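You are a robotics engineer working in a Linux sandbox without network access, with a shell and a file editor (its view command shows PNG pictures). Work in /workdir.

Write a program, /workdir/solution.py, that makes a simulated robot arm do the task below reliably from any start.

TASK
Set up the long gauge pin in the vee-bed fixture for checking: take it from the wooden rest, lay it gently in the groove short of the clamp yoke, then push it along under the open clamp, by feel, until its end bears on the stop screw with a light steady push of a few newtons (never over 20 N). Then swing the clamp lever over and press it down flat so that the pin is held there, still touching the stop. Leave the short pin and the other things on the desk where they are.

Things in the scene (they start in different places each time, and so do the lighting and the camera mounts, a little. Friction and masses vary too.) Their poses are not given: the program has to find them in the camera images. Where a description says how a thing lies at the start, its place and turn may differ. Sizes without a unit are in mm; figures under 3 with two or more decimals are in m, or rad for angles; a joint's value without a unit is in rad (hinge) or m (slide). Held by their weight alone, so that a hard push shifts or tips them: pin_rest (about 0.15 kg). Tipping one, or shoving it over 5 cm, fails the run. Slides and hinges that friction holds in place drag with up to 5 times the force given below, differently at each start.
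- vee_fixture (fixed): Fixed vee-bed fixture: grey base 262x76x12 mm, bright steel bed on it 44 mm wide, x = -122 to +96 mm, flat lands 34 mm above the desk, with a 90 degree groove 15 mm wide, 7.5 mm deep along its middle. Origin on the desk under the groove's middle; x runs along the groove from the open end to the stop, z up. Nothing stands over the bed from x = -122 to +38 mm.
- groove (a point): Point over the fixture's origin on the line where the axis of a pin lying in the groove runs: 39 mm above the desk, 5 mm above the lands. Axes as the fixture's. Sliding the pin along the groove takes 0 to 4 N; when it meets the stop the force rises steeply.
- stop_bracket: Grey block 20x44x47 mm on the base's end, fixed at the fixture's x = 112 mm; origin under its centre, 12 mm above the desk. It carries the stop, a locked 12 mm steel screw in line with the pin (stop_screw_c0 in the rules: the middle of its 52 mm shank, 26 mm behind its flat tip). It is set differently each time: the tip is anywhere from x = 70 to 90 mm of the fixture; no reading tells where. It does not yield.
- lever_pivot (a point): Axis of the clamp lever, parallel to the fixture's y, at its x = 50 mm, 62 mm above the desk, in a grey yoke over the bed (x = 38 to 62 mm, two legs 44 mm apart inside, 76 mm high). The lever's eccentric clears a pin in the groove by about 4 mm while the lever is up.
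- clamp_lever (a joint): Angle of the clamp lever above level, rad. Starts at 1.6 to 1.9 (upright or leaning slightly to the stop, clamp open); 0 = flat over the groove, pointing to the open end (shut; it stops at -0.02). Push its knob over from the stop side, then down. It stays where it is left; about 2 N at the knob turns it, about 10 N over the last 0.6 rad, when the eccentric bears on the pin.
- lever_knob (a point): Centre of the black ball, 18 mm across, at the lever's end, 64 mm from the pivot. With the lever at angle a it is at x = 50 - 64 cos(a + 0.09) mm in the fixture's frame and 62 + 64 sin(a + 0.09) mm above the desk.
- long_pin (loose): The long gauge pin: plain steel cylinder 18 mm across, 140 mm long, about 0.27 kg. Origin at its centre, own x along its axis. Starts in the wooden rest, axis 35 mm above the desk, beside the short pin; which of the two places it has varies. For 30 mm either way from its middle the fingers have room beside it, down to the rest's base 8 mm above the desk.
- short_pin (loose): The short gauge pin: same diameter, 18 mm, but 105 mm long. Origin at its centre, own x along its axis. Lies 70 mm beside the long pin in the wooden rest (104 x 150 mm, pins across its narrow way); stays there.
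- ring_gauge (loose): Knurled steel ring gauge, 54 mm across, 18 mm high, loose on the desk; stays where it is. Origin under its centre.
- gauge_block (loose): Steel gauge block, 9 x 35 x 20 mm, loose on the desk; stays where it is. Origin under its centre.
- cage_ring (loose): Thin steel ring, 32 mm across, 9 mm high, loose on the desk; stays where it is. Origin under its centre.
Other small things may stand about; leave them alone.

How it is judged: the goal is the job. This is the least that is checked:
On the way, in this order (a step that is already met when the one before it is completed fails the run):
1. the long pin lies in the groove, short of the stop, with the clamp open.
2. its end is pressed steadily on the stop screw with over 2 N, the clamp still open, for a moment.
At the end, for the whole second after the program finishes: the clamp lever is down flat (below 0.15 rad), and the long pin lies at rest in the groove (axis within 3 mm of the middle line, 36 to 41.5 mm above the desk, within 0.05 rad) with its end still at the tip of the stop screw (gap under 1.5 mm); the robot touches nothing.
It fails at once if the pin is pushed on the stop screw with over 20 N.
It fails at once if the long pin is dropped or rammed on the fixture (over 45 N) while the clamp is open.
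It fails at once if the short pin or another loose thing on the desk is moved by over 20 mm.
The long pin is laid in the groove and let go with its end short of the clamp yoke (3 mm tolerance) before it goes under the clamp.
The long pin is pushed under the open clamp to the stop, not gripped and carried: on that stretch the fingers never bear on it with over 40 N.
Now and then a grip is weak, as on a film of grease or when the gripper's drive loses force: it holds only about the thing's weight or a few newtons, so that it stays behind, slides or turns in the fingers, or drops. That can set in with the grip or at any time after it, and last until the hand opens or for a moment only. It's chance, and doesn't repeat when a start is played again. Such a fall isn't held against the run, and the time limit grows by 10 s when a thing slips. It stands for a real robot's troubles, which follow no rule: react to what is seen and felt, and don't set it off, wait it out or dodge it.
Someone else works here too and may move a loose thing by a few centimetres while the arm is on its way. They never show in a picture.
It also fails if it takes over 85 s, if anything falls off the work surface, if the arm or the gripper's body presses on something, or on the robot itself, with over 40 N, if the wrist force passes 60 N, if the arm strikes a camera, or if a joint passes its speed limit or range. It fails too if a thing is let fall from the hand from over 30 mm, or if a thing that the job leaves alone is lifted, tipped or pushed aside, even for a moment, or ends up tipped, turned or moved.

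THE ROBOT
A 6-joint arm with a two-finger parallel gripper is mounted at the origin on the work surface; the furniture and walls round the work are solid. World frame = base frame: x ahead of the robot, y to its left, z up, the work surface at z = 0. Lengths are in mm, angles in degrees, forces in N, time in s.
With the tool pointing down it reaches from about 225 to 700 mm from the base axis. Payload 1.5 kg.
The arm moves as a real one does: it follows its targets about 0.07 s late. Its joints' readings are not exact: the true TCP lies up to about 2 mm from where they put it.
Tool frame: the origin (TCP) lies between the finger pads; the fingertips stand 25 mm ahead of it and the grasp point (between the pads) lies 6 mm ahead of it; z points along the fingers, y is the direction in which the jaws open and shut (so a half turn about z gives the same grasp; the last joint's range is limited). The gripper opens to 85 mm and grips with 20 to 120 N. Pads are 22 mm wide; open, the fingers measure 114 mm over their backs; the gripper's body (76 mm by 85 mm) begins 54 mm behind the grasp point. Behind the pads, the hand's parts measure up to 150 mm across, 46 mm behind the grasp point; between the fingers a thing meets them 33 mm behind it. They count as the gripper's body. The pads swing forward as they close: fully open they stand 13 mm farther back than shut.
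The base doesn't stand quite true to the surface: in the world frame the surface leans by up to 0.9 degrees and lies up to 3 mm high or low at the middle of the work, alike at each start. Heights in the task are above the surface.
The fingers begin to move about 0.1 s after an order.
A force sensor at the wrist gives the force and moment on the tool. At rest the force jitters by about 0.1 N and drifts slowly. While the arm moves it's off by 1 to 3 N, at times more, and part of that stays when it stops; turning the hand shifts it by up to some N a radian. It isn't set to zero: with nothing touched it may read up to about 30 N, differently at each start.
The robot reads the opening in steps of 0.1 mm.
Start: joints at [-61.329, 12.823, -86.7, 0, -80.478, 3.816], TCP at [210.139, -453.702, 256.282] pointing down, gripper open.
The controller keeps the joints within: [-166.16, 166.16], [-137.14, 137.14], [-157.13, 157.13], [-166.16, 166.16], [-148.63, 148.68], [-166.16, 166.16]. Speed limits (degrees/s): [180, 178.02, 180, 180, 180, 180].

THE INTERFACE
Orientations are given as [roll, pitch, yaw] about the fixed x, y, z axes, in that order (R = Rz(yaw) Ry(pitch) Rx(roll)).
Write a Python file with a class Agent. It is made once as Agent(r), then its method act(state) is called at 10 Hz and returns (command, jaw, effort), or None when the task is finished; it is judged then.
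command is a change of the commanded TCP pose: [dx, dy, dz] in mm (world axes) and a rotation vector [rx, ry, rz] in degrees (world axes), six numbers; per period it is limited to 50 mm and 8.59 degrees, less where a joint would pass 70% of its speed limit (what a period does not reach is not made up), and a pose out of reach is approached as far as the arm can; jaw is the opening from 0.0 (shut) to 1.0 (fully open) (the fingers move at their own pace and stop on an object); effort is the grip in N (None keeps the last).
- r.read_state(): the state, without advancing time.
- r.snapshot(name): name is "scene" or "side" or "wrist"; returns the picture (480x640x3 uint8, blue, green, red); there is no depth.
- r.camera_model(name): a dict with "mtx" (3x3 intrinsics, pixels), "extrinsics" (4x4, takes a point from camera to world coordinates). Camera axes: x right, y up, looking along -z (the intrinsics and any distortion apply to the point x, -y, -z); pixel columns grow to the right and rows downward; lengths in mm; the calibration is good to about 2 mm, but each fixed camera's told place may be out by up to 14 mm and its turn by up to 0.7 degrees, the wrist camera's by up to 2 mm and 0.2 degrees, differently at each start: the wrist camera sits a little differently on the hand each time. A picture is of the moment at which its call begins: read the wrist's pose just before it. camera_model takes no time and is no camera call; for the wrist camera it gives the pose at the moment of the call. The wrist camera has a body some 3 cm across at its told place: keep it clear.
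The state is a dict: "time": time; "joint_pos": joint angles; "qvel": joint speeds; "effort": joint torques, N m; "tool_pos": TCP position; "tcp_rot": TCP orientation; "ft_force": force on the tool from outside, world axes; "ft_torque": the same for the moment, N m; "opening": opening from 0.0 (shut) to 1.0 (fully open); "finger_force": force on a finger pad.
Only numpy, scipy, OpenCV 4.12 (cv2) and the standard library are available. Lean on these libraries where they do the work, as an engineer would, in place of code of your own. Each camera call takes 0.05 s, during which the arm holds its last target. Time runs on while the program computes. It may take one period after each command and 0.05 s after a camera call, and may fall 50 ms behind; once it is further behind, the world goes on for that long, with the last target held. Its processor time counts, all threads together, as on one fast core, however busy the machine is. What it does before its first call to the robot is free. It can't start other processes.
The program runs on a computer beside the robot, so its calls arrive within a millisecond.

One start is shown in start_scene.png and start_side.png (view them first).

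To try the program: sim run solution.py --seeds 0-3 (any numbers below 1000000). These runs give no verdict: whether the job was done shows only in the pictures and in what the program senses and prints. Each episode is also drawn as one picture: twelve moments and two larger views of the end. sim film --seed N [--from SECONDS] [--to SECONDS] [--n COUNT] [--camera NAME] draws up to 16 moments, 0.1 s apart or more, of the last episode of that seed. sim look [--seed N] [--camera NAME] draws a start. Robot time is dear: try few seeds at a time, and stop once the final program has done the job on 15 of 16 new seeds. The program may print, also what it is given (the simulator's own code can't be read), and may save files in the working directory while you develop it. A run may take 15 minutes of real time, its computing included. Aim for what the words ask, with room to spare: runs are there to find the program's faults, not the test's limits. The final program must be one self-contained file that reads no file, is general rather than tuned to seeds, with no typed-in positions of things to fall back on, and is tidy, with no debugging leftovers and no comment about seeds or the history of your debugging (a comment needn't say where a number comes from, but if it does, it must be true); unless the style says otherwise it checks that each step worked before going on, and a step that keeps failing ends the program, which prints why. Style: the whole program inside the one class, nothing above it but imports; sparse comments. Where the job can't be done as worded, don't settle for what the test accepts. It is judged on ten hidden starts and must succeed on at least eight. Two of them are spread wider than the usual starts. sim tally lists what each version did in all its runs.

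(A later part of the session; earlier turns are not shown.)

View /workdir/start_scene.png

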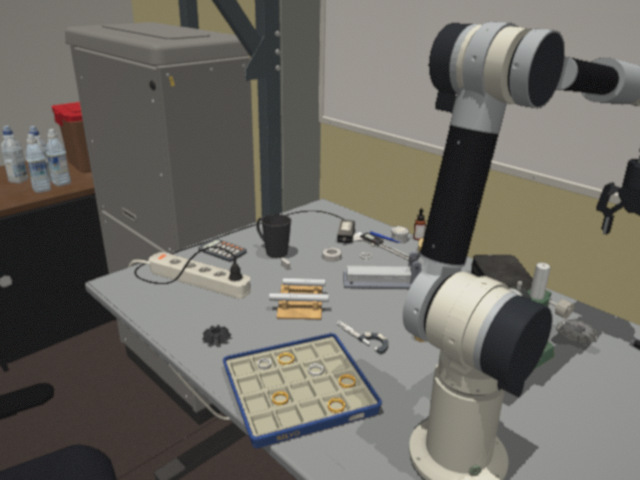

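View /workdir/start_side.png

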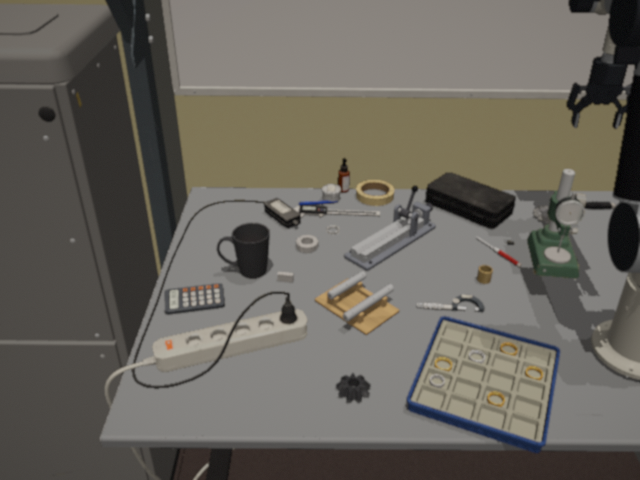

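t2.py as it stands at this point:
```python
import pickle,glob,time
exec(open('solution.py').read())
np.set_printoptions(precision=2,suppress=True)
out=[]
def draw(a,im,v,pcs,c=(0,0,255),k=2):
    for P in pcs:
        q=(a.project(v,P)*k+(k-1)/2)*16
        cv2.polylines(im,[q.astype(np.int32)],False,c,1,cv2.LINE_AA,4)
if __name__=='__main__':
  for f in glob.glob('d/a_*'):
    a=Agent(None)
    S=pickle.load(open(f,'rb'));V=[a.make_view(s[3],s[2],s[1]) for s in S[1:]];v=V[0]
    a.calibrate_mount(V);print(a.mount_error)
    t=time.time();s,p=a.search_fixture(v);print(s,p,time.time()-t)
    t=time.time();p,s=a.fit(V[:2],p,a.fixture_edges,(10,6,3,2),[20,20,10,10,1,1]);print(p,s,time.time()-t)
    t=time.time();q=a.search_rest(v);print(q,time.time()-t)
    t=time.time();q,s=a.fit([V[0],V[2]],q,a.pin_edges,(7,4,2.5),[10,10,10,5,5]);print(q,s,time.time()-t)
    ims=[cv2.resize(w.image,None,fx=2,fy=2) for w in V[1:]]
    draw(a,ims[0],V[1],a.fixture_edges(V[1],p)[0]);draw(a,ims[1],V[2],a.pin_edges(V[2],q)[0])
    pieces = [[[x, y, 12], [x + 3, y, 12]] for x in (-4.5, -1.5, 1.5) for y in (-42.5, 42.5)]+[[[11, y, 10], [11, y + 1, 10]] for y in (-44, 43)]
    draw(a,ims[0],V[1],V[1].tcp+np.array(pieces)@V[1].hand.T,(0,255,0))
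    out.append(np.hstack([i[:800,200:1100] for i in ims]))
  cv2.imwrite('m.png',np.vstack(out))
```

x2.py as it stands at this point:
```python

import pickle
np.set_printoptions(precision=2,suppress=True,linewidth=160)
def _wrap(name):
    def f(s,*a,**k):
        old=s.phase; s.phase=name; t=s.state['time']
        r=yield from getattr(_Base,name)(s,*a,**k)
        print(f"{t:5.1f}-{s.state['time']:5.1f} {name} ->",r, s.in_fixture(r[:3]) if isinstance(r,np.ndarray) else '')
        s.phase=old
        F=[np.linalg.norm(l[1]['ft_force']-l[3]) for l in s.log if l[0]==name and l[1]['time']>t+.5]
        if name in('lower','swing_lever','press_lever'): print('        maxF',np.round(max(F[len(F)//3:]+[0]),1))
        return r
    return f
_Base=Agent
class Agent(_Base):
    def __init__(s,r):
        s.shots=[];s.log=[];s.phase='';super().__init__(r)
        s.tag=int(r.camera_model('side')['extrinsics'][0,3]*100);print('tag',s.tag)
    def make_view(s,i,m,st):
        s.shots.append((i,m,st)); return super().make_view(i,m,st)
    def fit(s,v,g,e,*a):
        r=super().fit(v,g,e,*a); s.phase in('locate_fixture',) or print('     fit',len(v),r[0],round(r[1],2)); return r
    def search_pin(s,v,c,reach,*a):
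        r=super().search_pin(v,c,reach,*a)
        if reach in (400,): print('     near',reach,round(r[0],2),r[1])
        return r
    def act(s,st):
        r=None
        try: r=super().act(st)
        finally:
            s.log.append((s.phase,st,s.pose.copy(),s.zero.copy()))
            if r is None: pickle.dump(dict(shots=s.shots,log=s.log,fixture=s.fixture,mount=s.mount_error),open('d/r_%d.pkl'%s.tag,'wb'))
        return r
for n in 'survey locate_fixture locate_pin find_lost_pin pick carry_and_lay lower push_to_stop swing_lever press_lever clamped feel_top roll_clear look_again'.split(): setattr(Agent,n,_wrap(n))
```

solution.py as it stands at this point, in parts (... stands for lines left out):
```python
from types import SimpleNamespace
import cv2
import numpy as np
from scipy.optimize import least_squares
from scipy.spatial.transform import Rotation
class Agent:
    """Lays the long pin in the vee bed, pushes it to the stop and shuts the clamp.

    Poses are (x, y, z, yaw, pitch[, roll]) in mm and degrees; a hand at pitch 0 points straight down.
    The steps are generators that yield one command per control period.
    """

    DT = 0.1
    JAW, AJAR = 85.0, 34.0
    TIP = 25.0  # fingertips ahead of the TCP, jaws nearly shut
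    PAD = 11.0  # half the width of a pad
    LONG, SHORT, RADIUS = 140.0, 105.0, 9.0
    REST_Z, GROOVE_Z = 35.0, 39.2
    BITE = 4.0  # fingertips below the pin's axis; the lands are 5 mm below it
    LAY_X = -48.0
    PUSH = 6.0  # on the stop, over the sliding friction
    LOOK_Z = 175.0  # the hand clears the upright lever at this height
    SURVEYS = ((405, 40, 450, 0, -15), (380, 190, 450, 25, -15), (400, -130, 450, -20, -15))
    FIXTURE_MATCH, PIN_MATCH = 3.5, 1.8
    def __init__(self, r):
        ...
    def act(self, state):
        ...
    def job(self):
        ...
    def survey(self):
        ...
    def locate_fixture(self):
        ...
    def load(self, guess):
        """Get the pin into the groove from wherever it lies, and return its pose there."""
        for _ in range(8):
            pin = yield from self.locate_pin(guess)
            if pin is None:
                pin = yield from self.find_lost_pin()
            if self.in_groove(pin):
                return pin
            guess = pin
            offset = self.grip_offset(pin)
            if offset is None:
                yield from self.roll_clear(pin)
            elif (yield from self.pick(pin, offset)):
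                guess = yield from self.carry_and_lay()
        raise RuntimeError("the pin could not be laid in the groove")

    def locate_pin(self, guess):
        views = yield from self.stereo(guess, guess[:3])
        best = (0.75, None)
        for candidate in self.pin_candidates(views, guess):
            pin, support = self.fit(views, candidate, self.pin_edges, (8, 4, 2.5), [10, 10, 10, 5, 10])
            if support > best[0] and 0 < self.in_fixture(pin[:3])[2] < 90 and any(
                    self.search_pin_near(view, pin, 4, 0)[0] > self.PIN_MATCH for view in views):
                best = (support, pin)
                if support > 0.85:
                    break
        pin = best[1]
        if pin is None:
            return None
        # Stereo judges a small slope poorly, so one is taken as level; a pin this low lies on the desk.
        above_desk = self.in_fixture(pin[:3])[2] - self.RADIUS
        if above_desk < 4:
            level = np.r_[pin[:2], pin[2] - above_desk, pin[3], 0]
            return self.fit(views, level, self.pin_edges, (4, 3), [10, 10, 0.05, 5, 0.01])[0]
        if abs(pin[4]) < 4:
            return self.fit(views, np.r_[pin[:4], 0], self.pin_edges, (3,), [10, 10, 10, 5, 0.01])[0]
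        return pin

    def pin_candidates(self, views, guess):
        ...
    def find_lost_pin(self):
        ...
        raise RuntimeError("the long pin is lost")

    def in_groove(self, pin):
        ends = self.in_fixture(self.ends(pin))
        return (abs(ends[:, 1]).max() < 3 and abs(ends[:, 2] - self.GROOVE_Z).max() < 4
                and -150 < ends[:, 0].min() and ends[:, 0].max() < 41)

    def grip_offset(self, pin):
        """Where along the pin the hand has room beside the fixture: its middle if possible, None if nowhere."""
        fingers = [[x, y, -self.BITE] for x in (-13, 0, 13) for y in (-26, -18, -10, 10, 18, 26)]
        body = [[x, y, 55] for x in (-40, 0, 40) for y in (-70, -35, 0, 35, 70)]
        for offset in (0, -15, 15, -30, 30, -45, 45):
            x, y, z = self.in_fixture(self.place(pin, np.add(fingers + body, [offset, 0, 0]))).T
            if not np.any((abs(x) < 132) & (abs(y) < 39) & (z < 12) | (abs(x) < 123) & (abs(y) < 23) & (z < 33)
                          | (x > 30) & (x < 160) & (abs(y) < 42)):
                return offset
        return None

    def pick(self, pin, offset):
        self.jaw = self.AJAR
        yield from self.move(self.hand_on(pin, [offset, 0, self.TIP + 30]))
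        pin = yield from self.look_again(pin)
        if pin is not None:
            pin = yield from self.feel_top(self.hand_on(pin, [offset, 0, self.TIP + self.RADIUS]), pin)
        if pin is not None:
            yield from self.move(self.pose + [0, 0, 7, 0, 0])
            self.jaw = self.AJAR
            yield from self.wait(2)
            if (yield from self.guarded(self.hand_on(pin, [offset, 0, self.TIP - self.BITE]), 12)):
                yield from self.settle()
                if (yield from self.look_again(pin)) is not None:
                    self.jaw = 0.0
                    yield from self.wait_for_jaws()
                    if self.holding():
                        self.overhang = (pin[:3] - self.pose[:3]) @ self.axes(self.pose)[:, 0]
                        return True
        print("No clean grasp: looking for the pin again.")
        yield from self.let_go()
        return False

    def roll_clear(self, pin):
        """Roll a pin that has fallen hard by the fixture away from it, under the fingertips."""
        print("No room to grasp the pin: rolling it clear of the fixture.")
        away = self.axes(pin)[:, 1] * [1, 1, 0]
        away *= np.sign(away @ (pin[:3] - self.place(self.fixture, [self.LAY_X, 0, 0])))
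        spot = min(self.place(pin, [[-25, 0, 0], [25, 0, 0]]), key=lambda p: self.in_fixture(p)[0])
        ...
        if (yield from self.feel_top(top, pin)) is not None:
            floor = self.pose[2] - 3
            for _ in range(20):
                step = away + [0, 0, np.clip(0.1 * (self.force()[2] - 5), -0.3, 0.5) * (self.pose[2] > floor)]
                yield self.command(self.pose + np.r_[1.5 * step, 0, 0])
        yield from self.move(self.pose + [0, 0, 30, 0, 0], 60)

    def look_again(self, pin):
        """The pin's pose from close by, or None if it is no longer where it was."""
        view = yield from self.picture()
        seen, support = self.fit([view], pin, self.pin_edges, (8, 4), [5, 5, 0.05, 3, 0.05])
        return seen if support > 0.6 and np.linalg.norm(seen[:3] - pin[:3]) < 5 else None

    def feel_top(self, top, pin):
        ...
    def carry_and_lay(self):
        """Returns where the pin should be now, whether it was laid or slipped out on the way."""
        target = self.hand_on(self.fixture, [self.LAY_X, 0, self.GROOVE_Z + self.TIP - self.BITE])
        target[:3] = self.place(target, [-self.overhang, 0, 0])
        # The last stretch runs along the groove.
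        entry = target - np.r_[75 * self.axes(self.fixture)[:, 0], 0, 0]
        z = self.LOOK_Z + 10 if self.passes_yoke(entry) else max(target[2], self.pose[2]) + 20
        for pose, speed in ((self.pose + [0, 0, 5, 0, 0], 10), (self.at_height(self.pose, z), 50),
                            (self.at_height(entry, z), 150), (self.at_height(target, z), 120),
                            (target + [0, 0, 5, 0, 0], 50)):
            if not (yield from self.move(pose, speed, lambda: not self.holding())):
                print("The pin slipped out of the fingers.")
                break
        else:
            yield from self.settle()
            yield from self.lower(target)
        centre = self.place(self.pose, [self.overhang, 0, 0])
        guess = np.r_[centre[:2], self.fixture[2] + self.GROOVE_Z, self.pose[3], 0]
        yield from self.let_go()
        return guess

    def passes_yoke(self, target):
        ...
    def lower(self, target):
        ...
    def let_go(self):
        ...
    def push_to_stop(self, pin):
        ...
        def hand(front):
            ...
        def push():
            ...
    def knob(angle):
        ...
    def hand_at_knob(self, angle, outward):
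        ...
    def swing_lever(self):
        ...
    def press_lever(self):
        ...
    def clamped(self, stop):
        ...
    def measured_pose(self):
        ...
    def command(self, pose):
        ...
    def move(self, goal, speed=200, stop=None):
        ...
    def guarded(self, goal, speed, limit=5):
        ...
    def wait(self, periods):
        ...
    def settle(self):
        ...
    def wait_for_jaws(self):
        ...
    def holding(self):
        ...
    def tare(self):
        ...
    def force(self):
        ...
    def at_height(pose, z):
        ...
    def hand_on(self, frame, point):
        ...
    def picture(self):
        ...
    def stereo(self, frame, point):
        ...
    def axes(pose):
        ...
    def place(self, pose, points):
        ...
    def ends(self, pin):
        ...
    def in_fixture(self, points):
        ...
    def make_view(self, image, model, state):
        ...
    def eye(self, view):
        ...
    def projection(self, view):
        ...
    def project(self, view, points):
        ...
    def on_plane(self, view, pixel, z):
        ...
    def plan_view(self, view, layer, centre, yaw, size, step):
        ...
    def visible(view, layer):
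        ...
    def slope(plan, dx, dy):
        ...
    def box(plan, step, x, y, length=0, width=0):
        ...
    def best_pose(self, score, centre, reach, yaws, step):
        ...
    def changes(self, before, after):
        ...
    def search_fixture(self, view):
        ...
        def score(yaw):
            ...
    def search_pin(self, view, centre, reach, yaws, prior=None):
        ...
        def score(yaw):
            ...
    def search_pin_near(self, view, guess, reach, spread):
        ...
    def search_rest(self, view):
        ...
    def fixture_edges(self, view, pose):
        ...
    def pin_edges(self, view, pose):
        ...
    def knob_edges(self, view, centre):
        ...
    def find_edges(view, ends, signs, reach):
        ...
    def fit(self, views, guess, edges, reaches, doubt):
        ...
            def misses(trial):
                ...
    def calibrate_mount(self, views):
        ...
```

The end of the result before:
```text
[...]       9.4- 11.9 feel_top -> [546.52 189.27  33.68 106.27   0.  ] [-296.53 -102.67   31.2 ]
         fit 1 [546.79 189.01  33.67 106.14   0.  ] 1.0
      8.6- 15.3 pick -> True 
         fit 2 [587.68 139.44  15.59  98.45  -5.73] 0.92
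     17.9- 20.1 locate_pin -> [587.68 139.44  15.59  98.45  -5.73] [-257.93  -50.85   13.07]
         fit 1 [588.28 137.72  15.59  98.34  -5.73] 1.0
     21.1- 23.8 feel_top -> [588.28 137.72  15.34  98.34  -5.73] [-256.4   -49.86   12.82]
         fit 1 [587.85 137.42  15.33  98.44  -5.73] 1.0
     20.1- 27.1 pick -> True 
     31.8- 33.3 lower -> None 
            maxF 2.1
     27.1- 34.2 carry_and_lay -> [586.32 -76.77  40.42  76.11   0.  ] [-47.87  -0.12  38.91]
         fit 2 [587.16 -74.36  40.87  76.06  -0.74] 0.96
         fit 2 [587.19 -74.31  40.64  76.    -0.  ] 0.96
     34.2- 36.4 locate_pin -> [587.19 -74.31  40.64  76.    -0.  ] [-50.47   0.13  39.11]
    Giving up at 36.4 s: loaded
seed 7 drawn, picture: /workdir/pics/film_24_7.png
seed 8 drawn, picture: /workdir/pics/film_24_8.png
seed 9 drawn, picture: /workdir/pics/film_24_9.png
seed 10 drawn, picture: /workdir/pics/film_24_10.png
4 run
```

```bash
cd /workdir; for t in 7026 9656 8767 8434; do cp d/r_$t.pkl d/r_g$t.pkl; done; sim film --seed 7 --from 17.5 --to 32 --n 8 --camera side; python3 -c "
import cv2,numpy as np,pickle
I=[]
for t,k in (('g9656',(9,10,12)),('g8434',(7,9,10))):
    D=pickle.load(open(f'd/r_{t}.pkl','rb'));I.append(np.hstack([D['shots'][j][0] for j in k]))
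cv2.imwrite('m.png',np.vstack(I))"; sim film --seed 7 --from 26 --to 33 --n 6 --camera wrist
```

```text
picture: /workdir/pics/part_0_7.png
picture: /workdir/pics/part_1_7.png
```

View /workdir/pics/part_1_7.png

View /workdir/m.png

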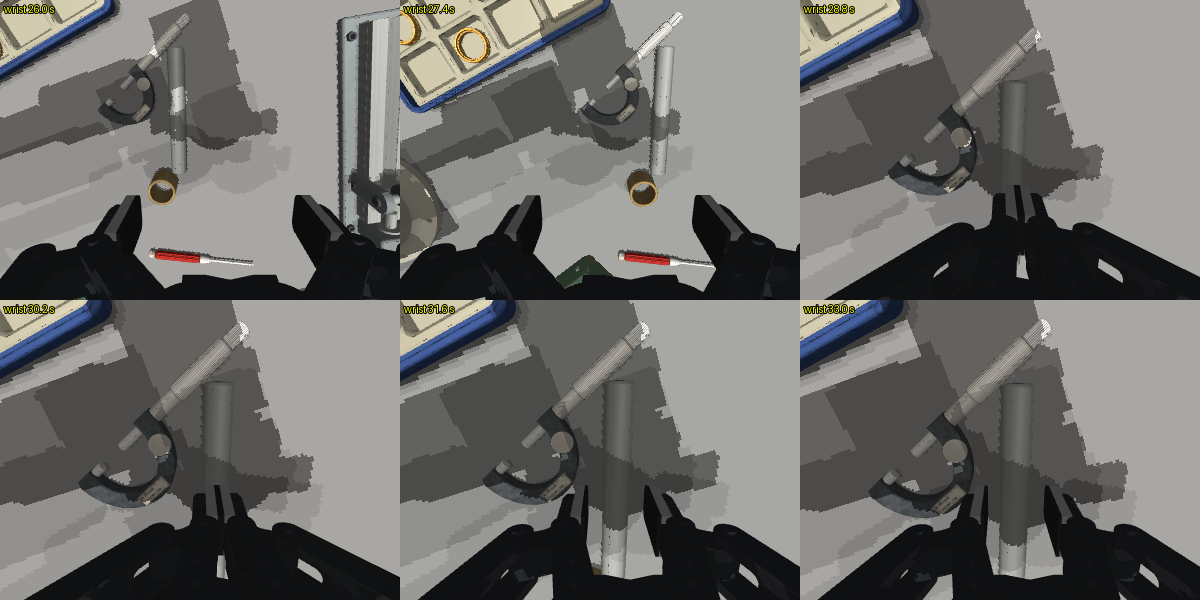

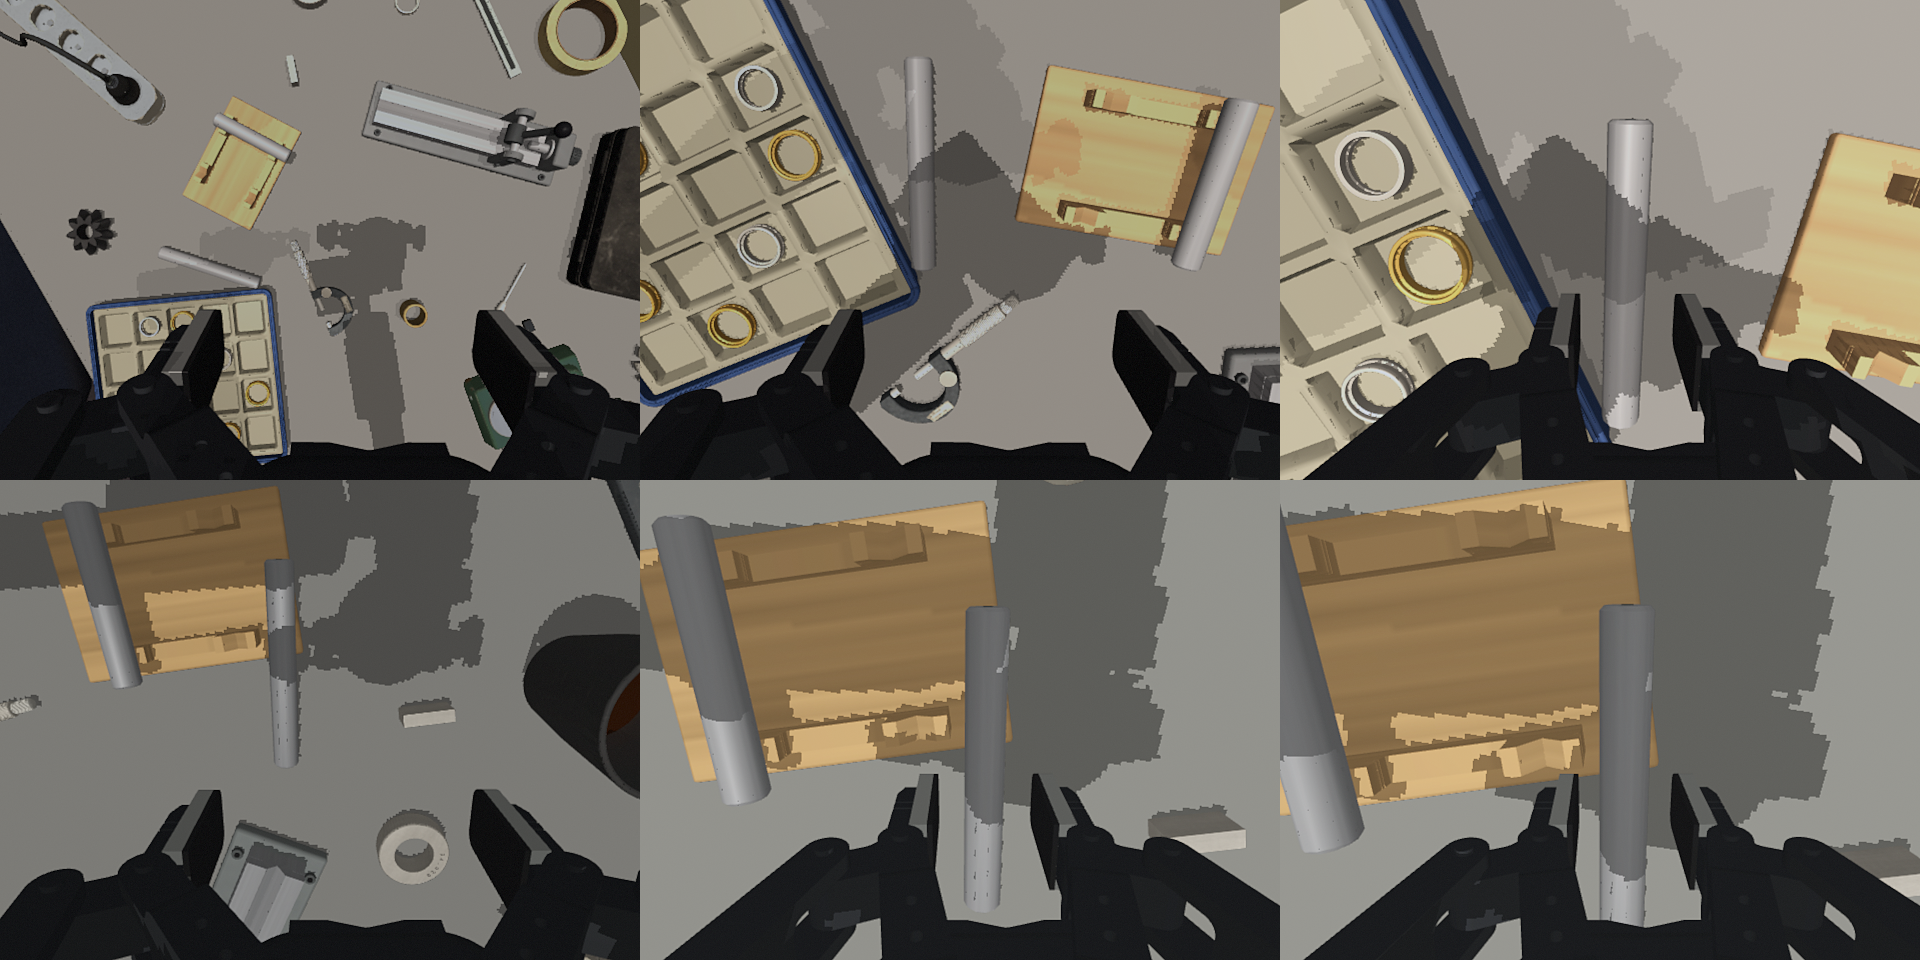

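```bash
cd /workdir; python3 - <<'E'
s=open('solution.py').read()
def sub(a,b,new):
    global s
    i=s.index(a); j=s.index(b,i); s=s[:i]+new+s[j:]
def rep(a,b):
    global s
    assert a in s,a
    s=s.replace(a,b)
sub("            offset = self.grip_offset(pin)","                guess = yield from self.carry_and_lay","            if (yield from self.pick(pin)):\n")
rep("for _ in range(8):\n            pin = yield","for _ in range(6):\n            pin = yield")
sub("    def grip_offset(","    def look_again",'''    def has_room(self, pin, offset):
        """Whether the hand would clear the fixture when gripping this far from the pin's middle."""
        fingers = [[x, y, -self.BITE] for x in (-13, 0, 13) for y in (-26, -18, -10, 10, 18, 26)]
        body = [[x, y, 55] for x in (-40, 0, 40) for y in (-70, -35, 0, 35, 70)]
        x, y, z = self.in_fixture(self.place(pin, np.add(fingers + body, [offset, 0, 0]))).T
        base = (abs(x) < 132) & (abs(y) < 39) & (z < 12)
        bed = (abs(x) < 123) & (abs(y) < 23) & (z < 33)
        clamp = (x > 30) & (x < 160) & (abs(y) < 42)
        return not np.any(base | bed | clamp)

    def pick(self, pin):
        offsets = [x for x in (0, -24, 24, -44, 44) if self.has_room(pin, x)]
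        if not offsets:
            yield from self.roll(pin, pin[:3] - self.place(self.fixture, [self.LAY_X, 0, 0]))
            return False
        self.jaw = self.AJAR
        yield from self.move(self.hand_on(pin, [offsets[0], 0, self.TIP + 30]))
        pin = yield from self.look_again(pin)
        if pin is not None:
            pin = yield from self.feel_top(self.hand_on(pin, [offsets[0], 0, self.TIP + self.RADIUS]), pin)
        if pin is not None:
            if not (yield from self.straddle(pin, offsets)):
                yield from self.roll(pin, self.place(self.fixture, [-190, 0, 0]) - pin[:3])
                return False
            yield from self.settle()
            pin = yield from self.look_again(pin)
        if pin is not None:
            self.jaw = 0.0
            yield from self.wait_for_jaws()
            if self.holding():
                self.overhang = (pin[:3] - self.pose[:3]) @ self.axes(self.pose)[:, 0]
                return True
        print("No clean grasp: looking for the pin again.")
        yield from self.let_go()
        return False

    def straddle(self, pin, offsets):
        """Lower the fingers either side of the pin, at the first place where nothing is in their way."""
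        for offset in offsets:
            above = self.hand_on(pin, [offset, 0, self.TIP + self.RADIUS + 6])
            yield from self.move(self.at_height(self.pose, max(above[2], self.pose[2] + 4)), 40)
            self.jaw = self.AJAR
            yield from self.move(above, 60)
            self.tare()
            if (yield from self.guarded(self.hand_on(pin, [offset, 0, self.TIP - self.BITE]), 12)):
                return True
        yield from self.move(self.pose + [0, 0, 20, 0, 0], 40)
        return False

    def roll(self, pin, towards):
        """Roll a pin that has fallen hard against something away from it, under the fingertips."""
        print("No room to grasp the pin: rolling it clear.")
        side = self.axes(pin)[:, 1] * np.sign(self.axes(pin)[:, 1] @ towards)
        spot = min(self.place(pin, [[-20, 0, 0], [20, 0, 0]]), key=lambda p: self.in_fixture(p)[0])
        top = self.hand_on(np.r_[spot - 4 * side, pin[3], 0], [0, 0, self.TIP + self.RADIUS])
        yield from self.move(top + [0, 0, 25, 0, 0])
        if (yield from self.feel_top(top, pin)) is not None:
            yield from self.move(self.pose + np.r_[22 * side, 0, 0], 12)
        yield from self.move(self.pose + [0, 0, 30, 0, 0], 60)

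''')
open('solution.py','w').write(s)
s=open('x2.py').read()
s=s.replace("roll_clear","roll straddle").replace("s.phase in('locate_fixture',) or","s.phase in('locate_fixture','locate_pin') or")
open('x2.py','w').write(s)
s=open('x5.py').read()
s=s.replace("        else: yield","""        elif mode[0]=='put':
            yield from s.move(s.hand_on(s.fixture,[mode[1],mode[2],85]),150)
            yield from s.move(s.hand_on(s.fixture,[mode[1],mode[2],mode[3]+21]),30); s.jaw=22; yield from s.wait(6); yield from s.move(s.pose+[0,0,30,0,0],30)
        else: yield""")
open('x5.py','w').write(s)
E
(cat solution.py x2.py x5.py; echo "MODES={7026:('fix',-70,-28),9656:('put',-70,-52,19),8434:('put',-75,49,19)}") > dev.py; (sim run dev.py --seeds 7-8;sim run dev.py --seeds 10) | grep -v "look_again"
```

```text
seed 7: ran (48.49 s, 5.04 s of it while the program computed)
  peaks (forces smoothed over 0.04 s; joint_speed as a share of its limit): {'wrist_N': 21.08, 'joint_speed': 0.5}
  printed:
    tag 7026
      0.0-  2.6 survey -> [501.29 194.04  35.    93.24   0.  ] [-270.86 -131.91   35.  ]
      2.6-  5.7 locate_fixture -> None 
      5.7-  8.4 locate_pin -> [500.88 188.73  32.69  92.95  -0.  ] [-273.78 -128.09   33.27]
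         fit 1 [501.03 188.35  32.69  92.98   0.  ] 1.0
      9.4- 11.8 feel_top -> [501.03 188.35  33.43  92.98   0.  ] [-273.44 -127.85   34.  ]
     11.8- 14.4 straddle -> True 
         fit 1 [501.07 188.11  33.42  92.82   0.  ] 1.0
      8.4- 15.5 pick -> True 
     19.1- 21.2 locate_pin -> [550.65 -68.81   9.77  78.88   0.  ] [-30.48 -30.41   8.97]
    No room to grasp the pin: rolling it clear.
     22.6- 23.6 feel_top -> None 
     21.2- 24.2 roll -> None 
     21.2- 24.2 pick -> False 
     24.2- 26.3 locate_pin -> [551.22 -68.82   9.78  78.83   0.  ] [-30.57 -29.85   8.98]
    No room to grasp the pin: rolling it clear.
     28.2- 29.2 feel_top -> None 
     26.3- 29.8 roll -> None 
     26.3- 29.8 pick -> False 
     29.8- 31.9 locate_pin -> [549.76 -63.61  19.72  78.9    0.  ] [-35.41 -32.14  18.94]
    No room to grasp the pin: rolling it clear.
     33.9- 35.3 feel_top -> None 
     31.9- 35.9 roll -> None 
     31.9- 35.9 pick -> False 
     35.9- 38.1 locate_pin -> [549.76 -63.36  18.73  78.98   0.  ] [-35.65 -32.2   17.96]
    No room to grasp the pin: rolling it clear.
     39.9- 41.3 feel_top -> None 
     38.1- 41.8 roll -> None 
     38.1- 41.8 pick -> False 
     41.8- 43.9 locate_pin -> [549.77 -63.34  18.49  79.     0.  ] [-35.68 -32.2   17.71]
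    No room to grasp the pin: rolling it clear.
     45.2- 46.6 feel_top -> None 
     43.9- 47.2 roll -> None 
     43.9- 47.2 pick -> False 
    Giving up at 47.2 s: the pin could not be laid in the groove
seed 8: ran (61.76 s, 1.81 s of it while the program computed)
  peaks (forces smoothed over 0.04 s; joint_speed as a share of its limit): {'wrist_N': 26.21, 'joint_speed': 0.48}
  printed:
    tag 9656
      0.0-  2.6 survey -> [489.1  177.33  35.    62.62   0.  ] [-285.63 -154.35   35.  ]
      2.6-  5.9 locate_fixture -> None 
      5.9-  8.6 locate_pin -> [487.87 171.79  32.68  62.61  -0.  ] [-280.57 -154.     32.8 ]
         fit 1 [487.91 171.33  32.68  62.5    0.  ] 1.0
      9.6- 12.0 feel_top -> [487.91 171.33  33.57  62.5    0.  ] [-280.14 -153.83   33.69]
     12.0- 14.6 straddle -> True 
         fit 1 [487.95 171.13  33.57  62.49   0.  ] 1.0
      8.6- 15.6 pick -> True 
     22.5- 24.7 locate_pin -> [534.75 -57.56  15.39  75.61  -0.  ] [-70.46 -51.    14.34]
    No room to grasp the pin: rolling it clear.
     25.8- 30.0 feel_top -> [534.75 -57.56   9.63  75.61  -0.  ] [-70.45 -51.08   8.58]
     24.7- 32.5 roll -> None 
     24.7- 32.5 pick -> False 
     32.5- 34.7 locate_pin -> [524.09 -55.91   9.88  75.53  -0.  ] [-69.34 -61.81   8.99]
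    No room to grasp the pin: rolling it clear.
     35.8- 38.6 feel_top -> [524.09 -55.91   9.56  75.53  -0.  ] [-69.34 -61.81   8.68]
     34.7- 41.1 roll -> None 
     34.7- 41.1 pick -> False 
     41.1- 43.4 locate_pin -> [515.07 -53.11   9.72  75.18  -0.  ] [-69.78 -71.24   8.97]
         fit 1 [513.53 -53.53   9.71  75.33   0.  ] 1.0
     44.9- 47.5 feel_top -> [513.53 -53.53   9.63  75.33   0.  ] [-68.98 -72.62   8.91]
     47.5- 50.1 straddle -> True 
         fit 1 [512.54 -53.6    9.63  75.26   0.  ] 1.0
     43.4- 51.2 pick -> True 
     55.7- 57.3 lower -> None 
            maxF 1.5
     51.2- 58.2 carry_and_lay -> [577.75 -92.06  40.88  75.38   0.  ] [-47.96  -0.31  39.13]
     58.2- 60.3 locate_pin -> [578.67 -90.46  40.6   75.31  -0.  ] [-49.75   0.18  38.84]
    Giving up at 60.3 s: loaded
seed 7 drawn, picture: /workdir/pics/film_26_7.png
seed 8 drawn, picture: /workdir/pics/film_26_8.png
2 run
seed 10: ran (69.26 s, 1.81 s of it while the program computed)
  peaks (forces smoothed over 0.04 s; joint_speed as a share of its limit): {'wrist_N': 16.31, 'joint_speed': 0.47}
  printed:
    tag 8434
      0.0-  2.6 survey -> [548.12 196.26  35.   106.52   0.  ] [-301.25 -102.01   35.  ]
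      2.6-  5.8 locate_fixture -> None 
      5.8-  8.6 locate_pin -> [545.96 190.97  33.29 106.3   -0.  ] [-298.05 -103.54   30.69]
         fit 1 [546.49 189.26  33.29 106.25   0.  ] 1.0
      9.4- 12.0 feel_top -> [546.49 189.26  33.67 106.25   0.  ] [-296.51 -102.61   31.08]
     12.0- 14.6 straddle -> True 
         fit 1 [546.78 189.    33.67 106.24   0.  ] 1.0
      8.6- 15.7 pick -> True 
     22.6- 24.7 locate_pin -> [641.15 -58.39  11.17  75.94  -0.  ] [-78.67  48.54   9.  ]
    No room to grasp the pin: rolling it clear.
     25.9- 28.9 feel_top -> [641.15 -58.39  10.23  75.94  -0.  ] [-78.66  48.54   8.05]
     24.7- 31.3 roll -> None 
     24.7- 31.3 pick -> False 
     31.3- 33.5 locate_pin -> [647.95 -60.53  11.21  76.12  -0.  ] [-78.22  55.66   8.98]
    No room to grasp the pin: rolling it clear.
     34.5- 37.5 feel_top -> [647.95 -60.53  10.29  76.12  -0.  ] [-78.21  55.66   8.07]
     33.5- 40.0 roll -> None 
     33.5- 40.0 pick -> False 
     40.0- 42.3 locate_pin -> [655.11 -63.22  11.25  76.06  -0.  ] [-77.32  63.26   8.98]
    No room to grasp the pin: rolling it clear.
     43.3- 46.3 feel_top -> [655.11 -63.22  10.35  76.06  -0.  ] [-77.31  63.25   8.08]
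     42.3- 48.8 roll -> None 
     42.3- 48.8 pick -> False 
     48.8- 51.0 locate_pin -> [662.6  -65.42  11.31  76.2   -0.  ] [-76.99  71.05   8.98]
         fit 1 [662.18 -67.78  11.31  76.16  -0.  ] 1.0
     52.4- 55.2 feel_top -> [662.18 -67.78  10.6   76.16  -0.  ] [-74.59  71.21   8.29]
     55.2- 57.8 straddle -> True 
         fit 1 [661.27 -67.89  10.59  76.07   0.  ] 1.0
     51.0- 58.9 pick -> True 
     63.3- 64.8 lower -> None 
            maxF 2.2
     58.9- 65.7 carry_and_lay -> [586.21 -76.77  40.46  76.12   0.  ] [-47.85  -0.16  38.86]
     65.7- 67.8 locate_pin -> [587.2  -74.05  41.    76.06  -0.  ] [-50.73   0.15  39.38]
    Giving up at 67.8 s: loaded
seed 10 drawn, picture: /workdir/pics/film_27_10.png
1 run
```

```bash
cd /workdir; python3 - <<'E'
s=open('solution.py').read()
def sub(a,b,new):
    global s
    i=s.index(a); j=s.index(b,i); s=s[:i]+new+s[j:]
def rep(a,b):
    global s
    assert a in s,a
    s=s.replace(a,b)
sub("        # Stereo judges a small","            return self.fit(views, level",'''        # Stereo judges a small slope or gap poorly: a pin close to the desk or the base lies flat on it.
        x, y, z = self.in_fixture(pin[:3])
        gap = z - self.RADIUS - (12 if abs(x) < 131 and abs(y) < 38 else 0)
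        if gap < 4:
            level = np.r_[pin[:2], pin[2] - gap, pin[3], 0]
''')
sub("        spot = min(self.place(pin, [[-20","        yield from self.move(self.pose + [0, 0, 30, 0, 0], 60)\n\n    def look_again",'''        spot = min(self.place(pin, [[-20, 0, 0], [20, 0, 0]]), key=lambda p: self.in_fixture(p)[0])
        x, y, _ = self.in_fixture(spot)
        if x > -45 and abs(y) < 110:
            raise RuntimeError("the pin has fallen too near the clamp to be reached")
        top = self.hand_on(np.r_[spot - 7 * side, pin[3] + 90, 0], [0, 0, self.TIP + self.RADIUS])
        yield from self.move(self.at_height(top, self.LOOK_Z))
        yield from self.move(top + [0, 0, 25, 0, 0])
        if (yield from self.feel_top(top, pin)) is not None:
            yield from self.move(self.pose + np.r_[40 * side, 0, 0], 25)
''')
rep("JAW, AJAR = 85.0, 34.0","JAW, AJAR = 85.0, 32.0")
rep("(-26, -18, -10, 10, 18, 26)","(-25, -18, -10, 10, 18, 25)")
open('solution.py','w').write(s)
E
(cat solution.py x2.py x5.py; echo "MODES={7026:('put',-60,-32,31),8434:('put',-75,49,19)}") > dev.py; (sim run dev.py --seeds 7;sim run dev.py --seeds 10) | grep -v "look_again\|fit 1"
```

```text
seed 7: stopped at 19.41 s: the force at the wrist passed 60 N (19.41 s, 0.5 s of it while the program computed)
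  peaks (forces smoothed over 0.04 s; joint_speed as a share of its limit): {'wrist_N': 61.82, 'joint_speed': 0.5}
  printed:
    tag 7026
      0.0-  2.6 survey -> [501.29 194.04  35.    93.24   0.  ] [-270.86 -131.91   35.  ]
      2.6-  5.8 locate_fixture -> None 
      5.8-  8.4 locate_pin -> [500.9  188.68  32.67  92.96  -0.  ] [-273.68 -128.09   32.73]
      9.3- 11.7 feel_top -> [501.03 188.59  33.51  92.91   0.  ] [-273.62 -127.94   33.56]
     11.7- 14.3 straddle -> True 
      8.4- 15.3 pick -> True 
seed 7 drawn, picture: /workdir/pics/film_28_7.png
1 run
seed 10: ran (64.98 s, 1.53 s of it while the program computed)
  peaks (forces smoothed over 0.04 s; joint_speed as a share of its limit): {'wrist_N': 16.47, 'joint_speed': 0.49}
  printed:
    tag 8434
      0.0-  2.6 survey -> [548.12 196.26  35.   106.52   0.  ] [-301.25 -102.01   35.  ]
      2.6-  6.1 locate_fixture -> None 
      6.1-  8.8 locate_pin -> [546.03 190.77  33.3  106.33  -0.  ] [-297.81 -103.37   31.09]
      9.7- 12.2 feel_top -> [546.49 189.45  33.68 106.14   0.  ] [-296.64 -102.61   31.47]
     12.2- 14.8 straddle -> True 
      8.8- 15.9 pick -> True 
     23.0- 25.1 locate_pin -> [640.98 -58.85  11.04  76.01  -0.  ] [-78.14  48.53   9.  ]
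    No room to grasp the pin: rolling it clear.
     27.6- 30.6 feel_top -> [640.98 -58.85  10.18  76.01  -0.  ] [-78.13  48.52   8.14]
     25.1- 32.8 roll -> None 
     25.1- 32.8 pick -> False 
     32.8- 36.1 locate_pin -> [654.22 -61.02  11.12  77.13  -0.  ] [-79.2   61.9    8.99]
    No room to grasp the pin: rolling it clear.
     38.4- 41.4 feel_top -> [654.22 -61.02  10.27  77.13  -0.  ] [-79.2   61.89   8.14]
     36.1- 43.6 roll -> None 
     36.1- 43.6 pick -> False 
     43.6- 46.9 locate_pin -> [669.46 -62.09  11.24  77.83  -0.  ] [-81.81  76.95   9.  ]
     48.3- 51.1 feel_top -> [669.1  -64.66  10.62  77.68   0.  ] [-79.23  77.22   8.39]
     51.1- 53.7 straddle -> True 
     46.9- 54.7 pick -> True 
     59.0- 60.5 lower -> None 
            maxF 1.9
     54.7- 61.4 carry_and_lay -> [586.27 -76.64  40.54  76.13   0.  ] [-47.89  -0.13  38.96]
     61.4- 63.6 locate_pin -> [587.2  -73.94  40.99  76.05  -0.  ] [-50.74   0.12  39.39]
    Giving up at 63.6 s: loaded
seed 10 drawn, picture: /workdir/pics/film_29_10.png
1 run
```

```bash
cd /workdir; cat > t10.py <<'E'
from t2 import *
for f in sorted(glob.glob('d/r_*')):
    D=pickle.load(open(f,'rb'));a=Agent(None);a.mount_error=D['mount'];a.fixture=D['fixture']
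    if f[4]=='g' or len(D['shots'])<7: continue
    V=[a.make_view(*s) for s in D['shots'][:7]]
    g=a.search_rest(V[0]);p,s=a.fit(V[3:5],a.search_pin_near(V[3],g,30,3)[1],a.pin_edges,(8,4,2.5),[10,10,10,5,.01])
    for v in V[5:7]:
        r=[]
        for x in (0,-30,-20,-12,12,20,30):
            g=np.r_[a.place(p,[x,0,0]),p[3:]]
            q,s=a.fit([v],g,a.pin_edges,(8,4),[5,5,.05,3,.05])
            pcs,sg=a.pin_edges(v,q);e=a.project(v,pcs[-4:]);spot,n,good,seen=a.find_edges(v,e,sg[-4:],4)
            ok=good&(np.linalg.norm(spot-e.mean(1),axis=1)<3)
            r.append(f"{x}:{s:.2f},{np.linalg.norm(q[:3]-g[:3]):.0f},{ok.sum()}/{seen.sum()}")
        print(f[4:-4],*r)
E
python3 t10.py
```

```text
6980 0:0.95,0,2/2 -30:0.89,0,0/2 -20:0.85,0,0/2 -12:0.86,0,0/2 12:0.67,0,0/4 20:0.67,0,0/4 30:0.62,0,0/4
6980 0:1.00,0,2/2 -30:0.85,0,0/2 -20:0.86,0,0/2 -12:0.88,0,0/2 12:0.85,0,0/2 20:0.80,0,0/2 30:0.73,0,0/2
7026 0:1.00,0,2/2 -30:0.89,0,0/2 -20:0.90,0,0/2 -12:0.90,0,0/2 12:0.79,0,0/4 20:0.75,0,0/4 30:0.67,0,0/4
7026 0:1.00,0,2/2 -30:0.86,0,0/2 -20:0.87,0,0/2 -12:0.88,0,0/2 12:0.80,0,0/2 20:0.82,0,0/2 30:0.73,0,0/2
8434 0:1.00,1,2/2 -30:0.89,0,0/2 -20:0.90,0,0/2 -12:1.00,3,2/2 12:0.75,0,0/4 20:0.75,0,0/4 30:0.67,0,0/4
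8434 0:1.00,2,2/2 -30:0.86,0,0/2 -20:1.00,1,2/2 -12:0.88,0,0/2 12:0.85,0,0/2 20:0.82,0,0/2 30:0.73,0,0/2
8767 0:1.00,1,2/2 -30:0.67,1,0/4 -20:0.71,1,0/4 -12:0.83,3,2/4 12:0.90,1,0/2 20:0.90,1,0/2 30:0.89,1,0/2
8767 0:1.00,1,2/2 -30:0.73,1,0/2 -20:0.81,1,0/2 -12:0.85,1,0/2 12:0.88,1,0/2 20:0.86,1,0/2 30:0.86,1,0/2
9469 0:1.00,0,4/4 -30:0.80,0,0/2 -20:0.82,0,0/2 -12:0.91,0,0/2 12:0.83,3,2/4 20:0.75,0,0/4 30:0.67,0,0/4
9469 0:1.00,1,2/2 -30:0.86,1,0/2 -20:0.88,1,0/2 -12:0.88,1,0/2 12:0.85,1,0/2 20:0.82,1,0/2 30:0.73,1,0/2
9656 0:1.00,1,2/2 -30:0.89,0,0/2 -20:0.90,0,0/2 -12:0.90,0,0/2 12:0.79,0,0/4 20:0.83,2,2/4 30:0.67,0,0/4
9656 0:1.00,1,2/2 -30:0.86,0,0/2 -20:0.87,0,0/2 -12:0.88,0,0/2 12:0.80,0,0/2 20:0.82,1,0/2 30:0.73,1,0/2
f7026 0:1.00,0,2/2 -30:0.89,0,0/2 -20:0.90,0,0/2 -12:0.90,0,0/2 12:0.83,0,0/4 20:0.75,0,0/4 30:0.75,2,2/4
f7026 0:1.00,0,2/2 -30:0.86,0,0/2 -20:0.87,0,0/2 -12:0.88,0,0/2 12:0.80,0,0/2 20:0.82,0,0/2 30:0.73,0,0/2
f8434 0:1.00,2,2/2 -30:0.89,0,0/2 -20:0.90,0,0/2 -12:1.00,2,2/2 12:0.75,0,0/4 20:0.75,0,0/4 30:0.67,0,0/4
f8434 0:1.00,2,2/2 -30:0.86,0,0/2 -20:1.00,1,2/2 -12:0.88,0,0/2 12:0.85,0,0/2 20:0.82,0,0/2 30:0.73,0,0/2
f8767 0:1.00,1,2/2 -30:0.62,1,0/4 -20:0.75,1,0/4 -12:0.79,1,0/4 12:0.90,1,0/2 20:0.85,1,0/2 30:0.89,1,0/2
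f8767 0:1.00,2,2/2 -30:0.73,2,0/2 -20:0.81,1,0/2 -12:0.85,1,0/2 12:0.88,1,0/2 20:0.86,2,0/2 30:0.86,2,0/2
f9656 0:1.00,1,2/2 -30:0.89,0,0/2 -20:0.90,0,0/2 -12:0.90,0,0/2 12:0.79,0,0/4 20:0.83,1,2/4 30:0.67,0,0/4
f9656 0:1.00,1,2/2 -30:0.86,0,0/2 -20:0.88,0,0/2 -12:0.88,0,0/2 12:0.80,0,0/2 20:0.82,0,0/2 30:0.73,0,0/2
```

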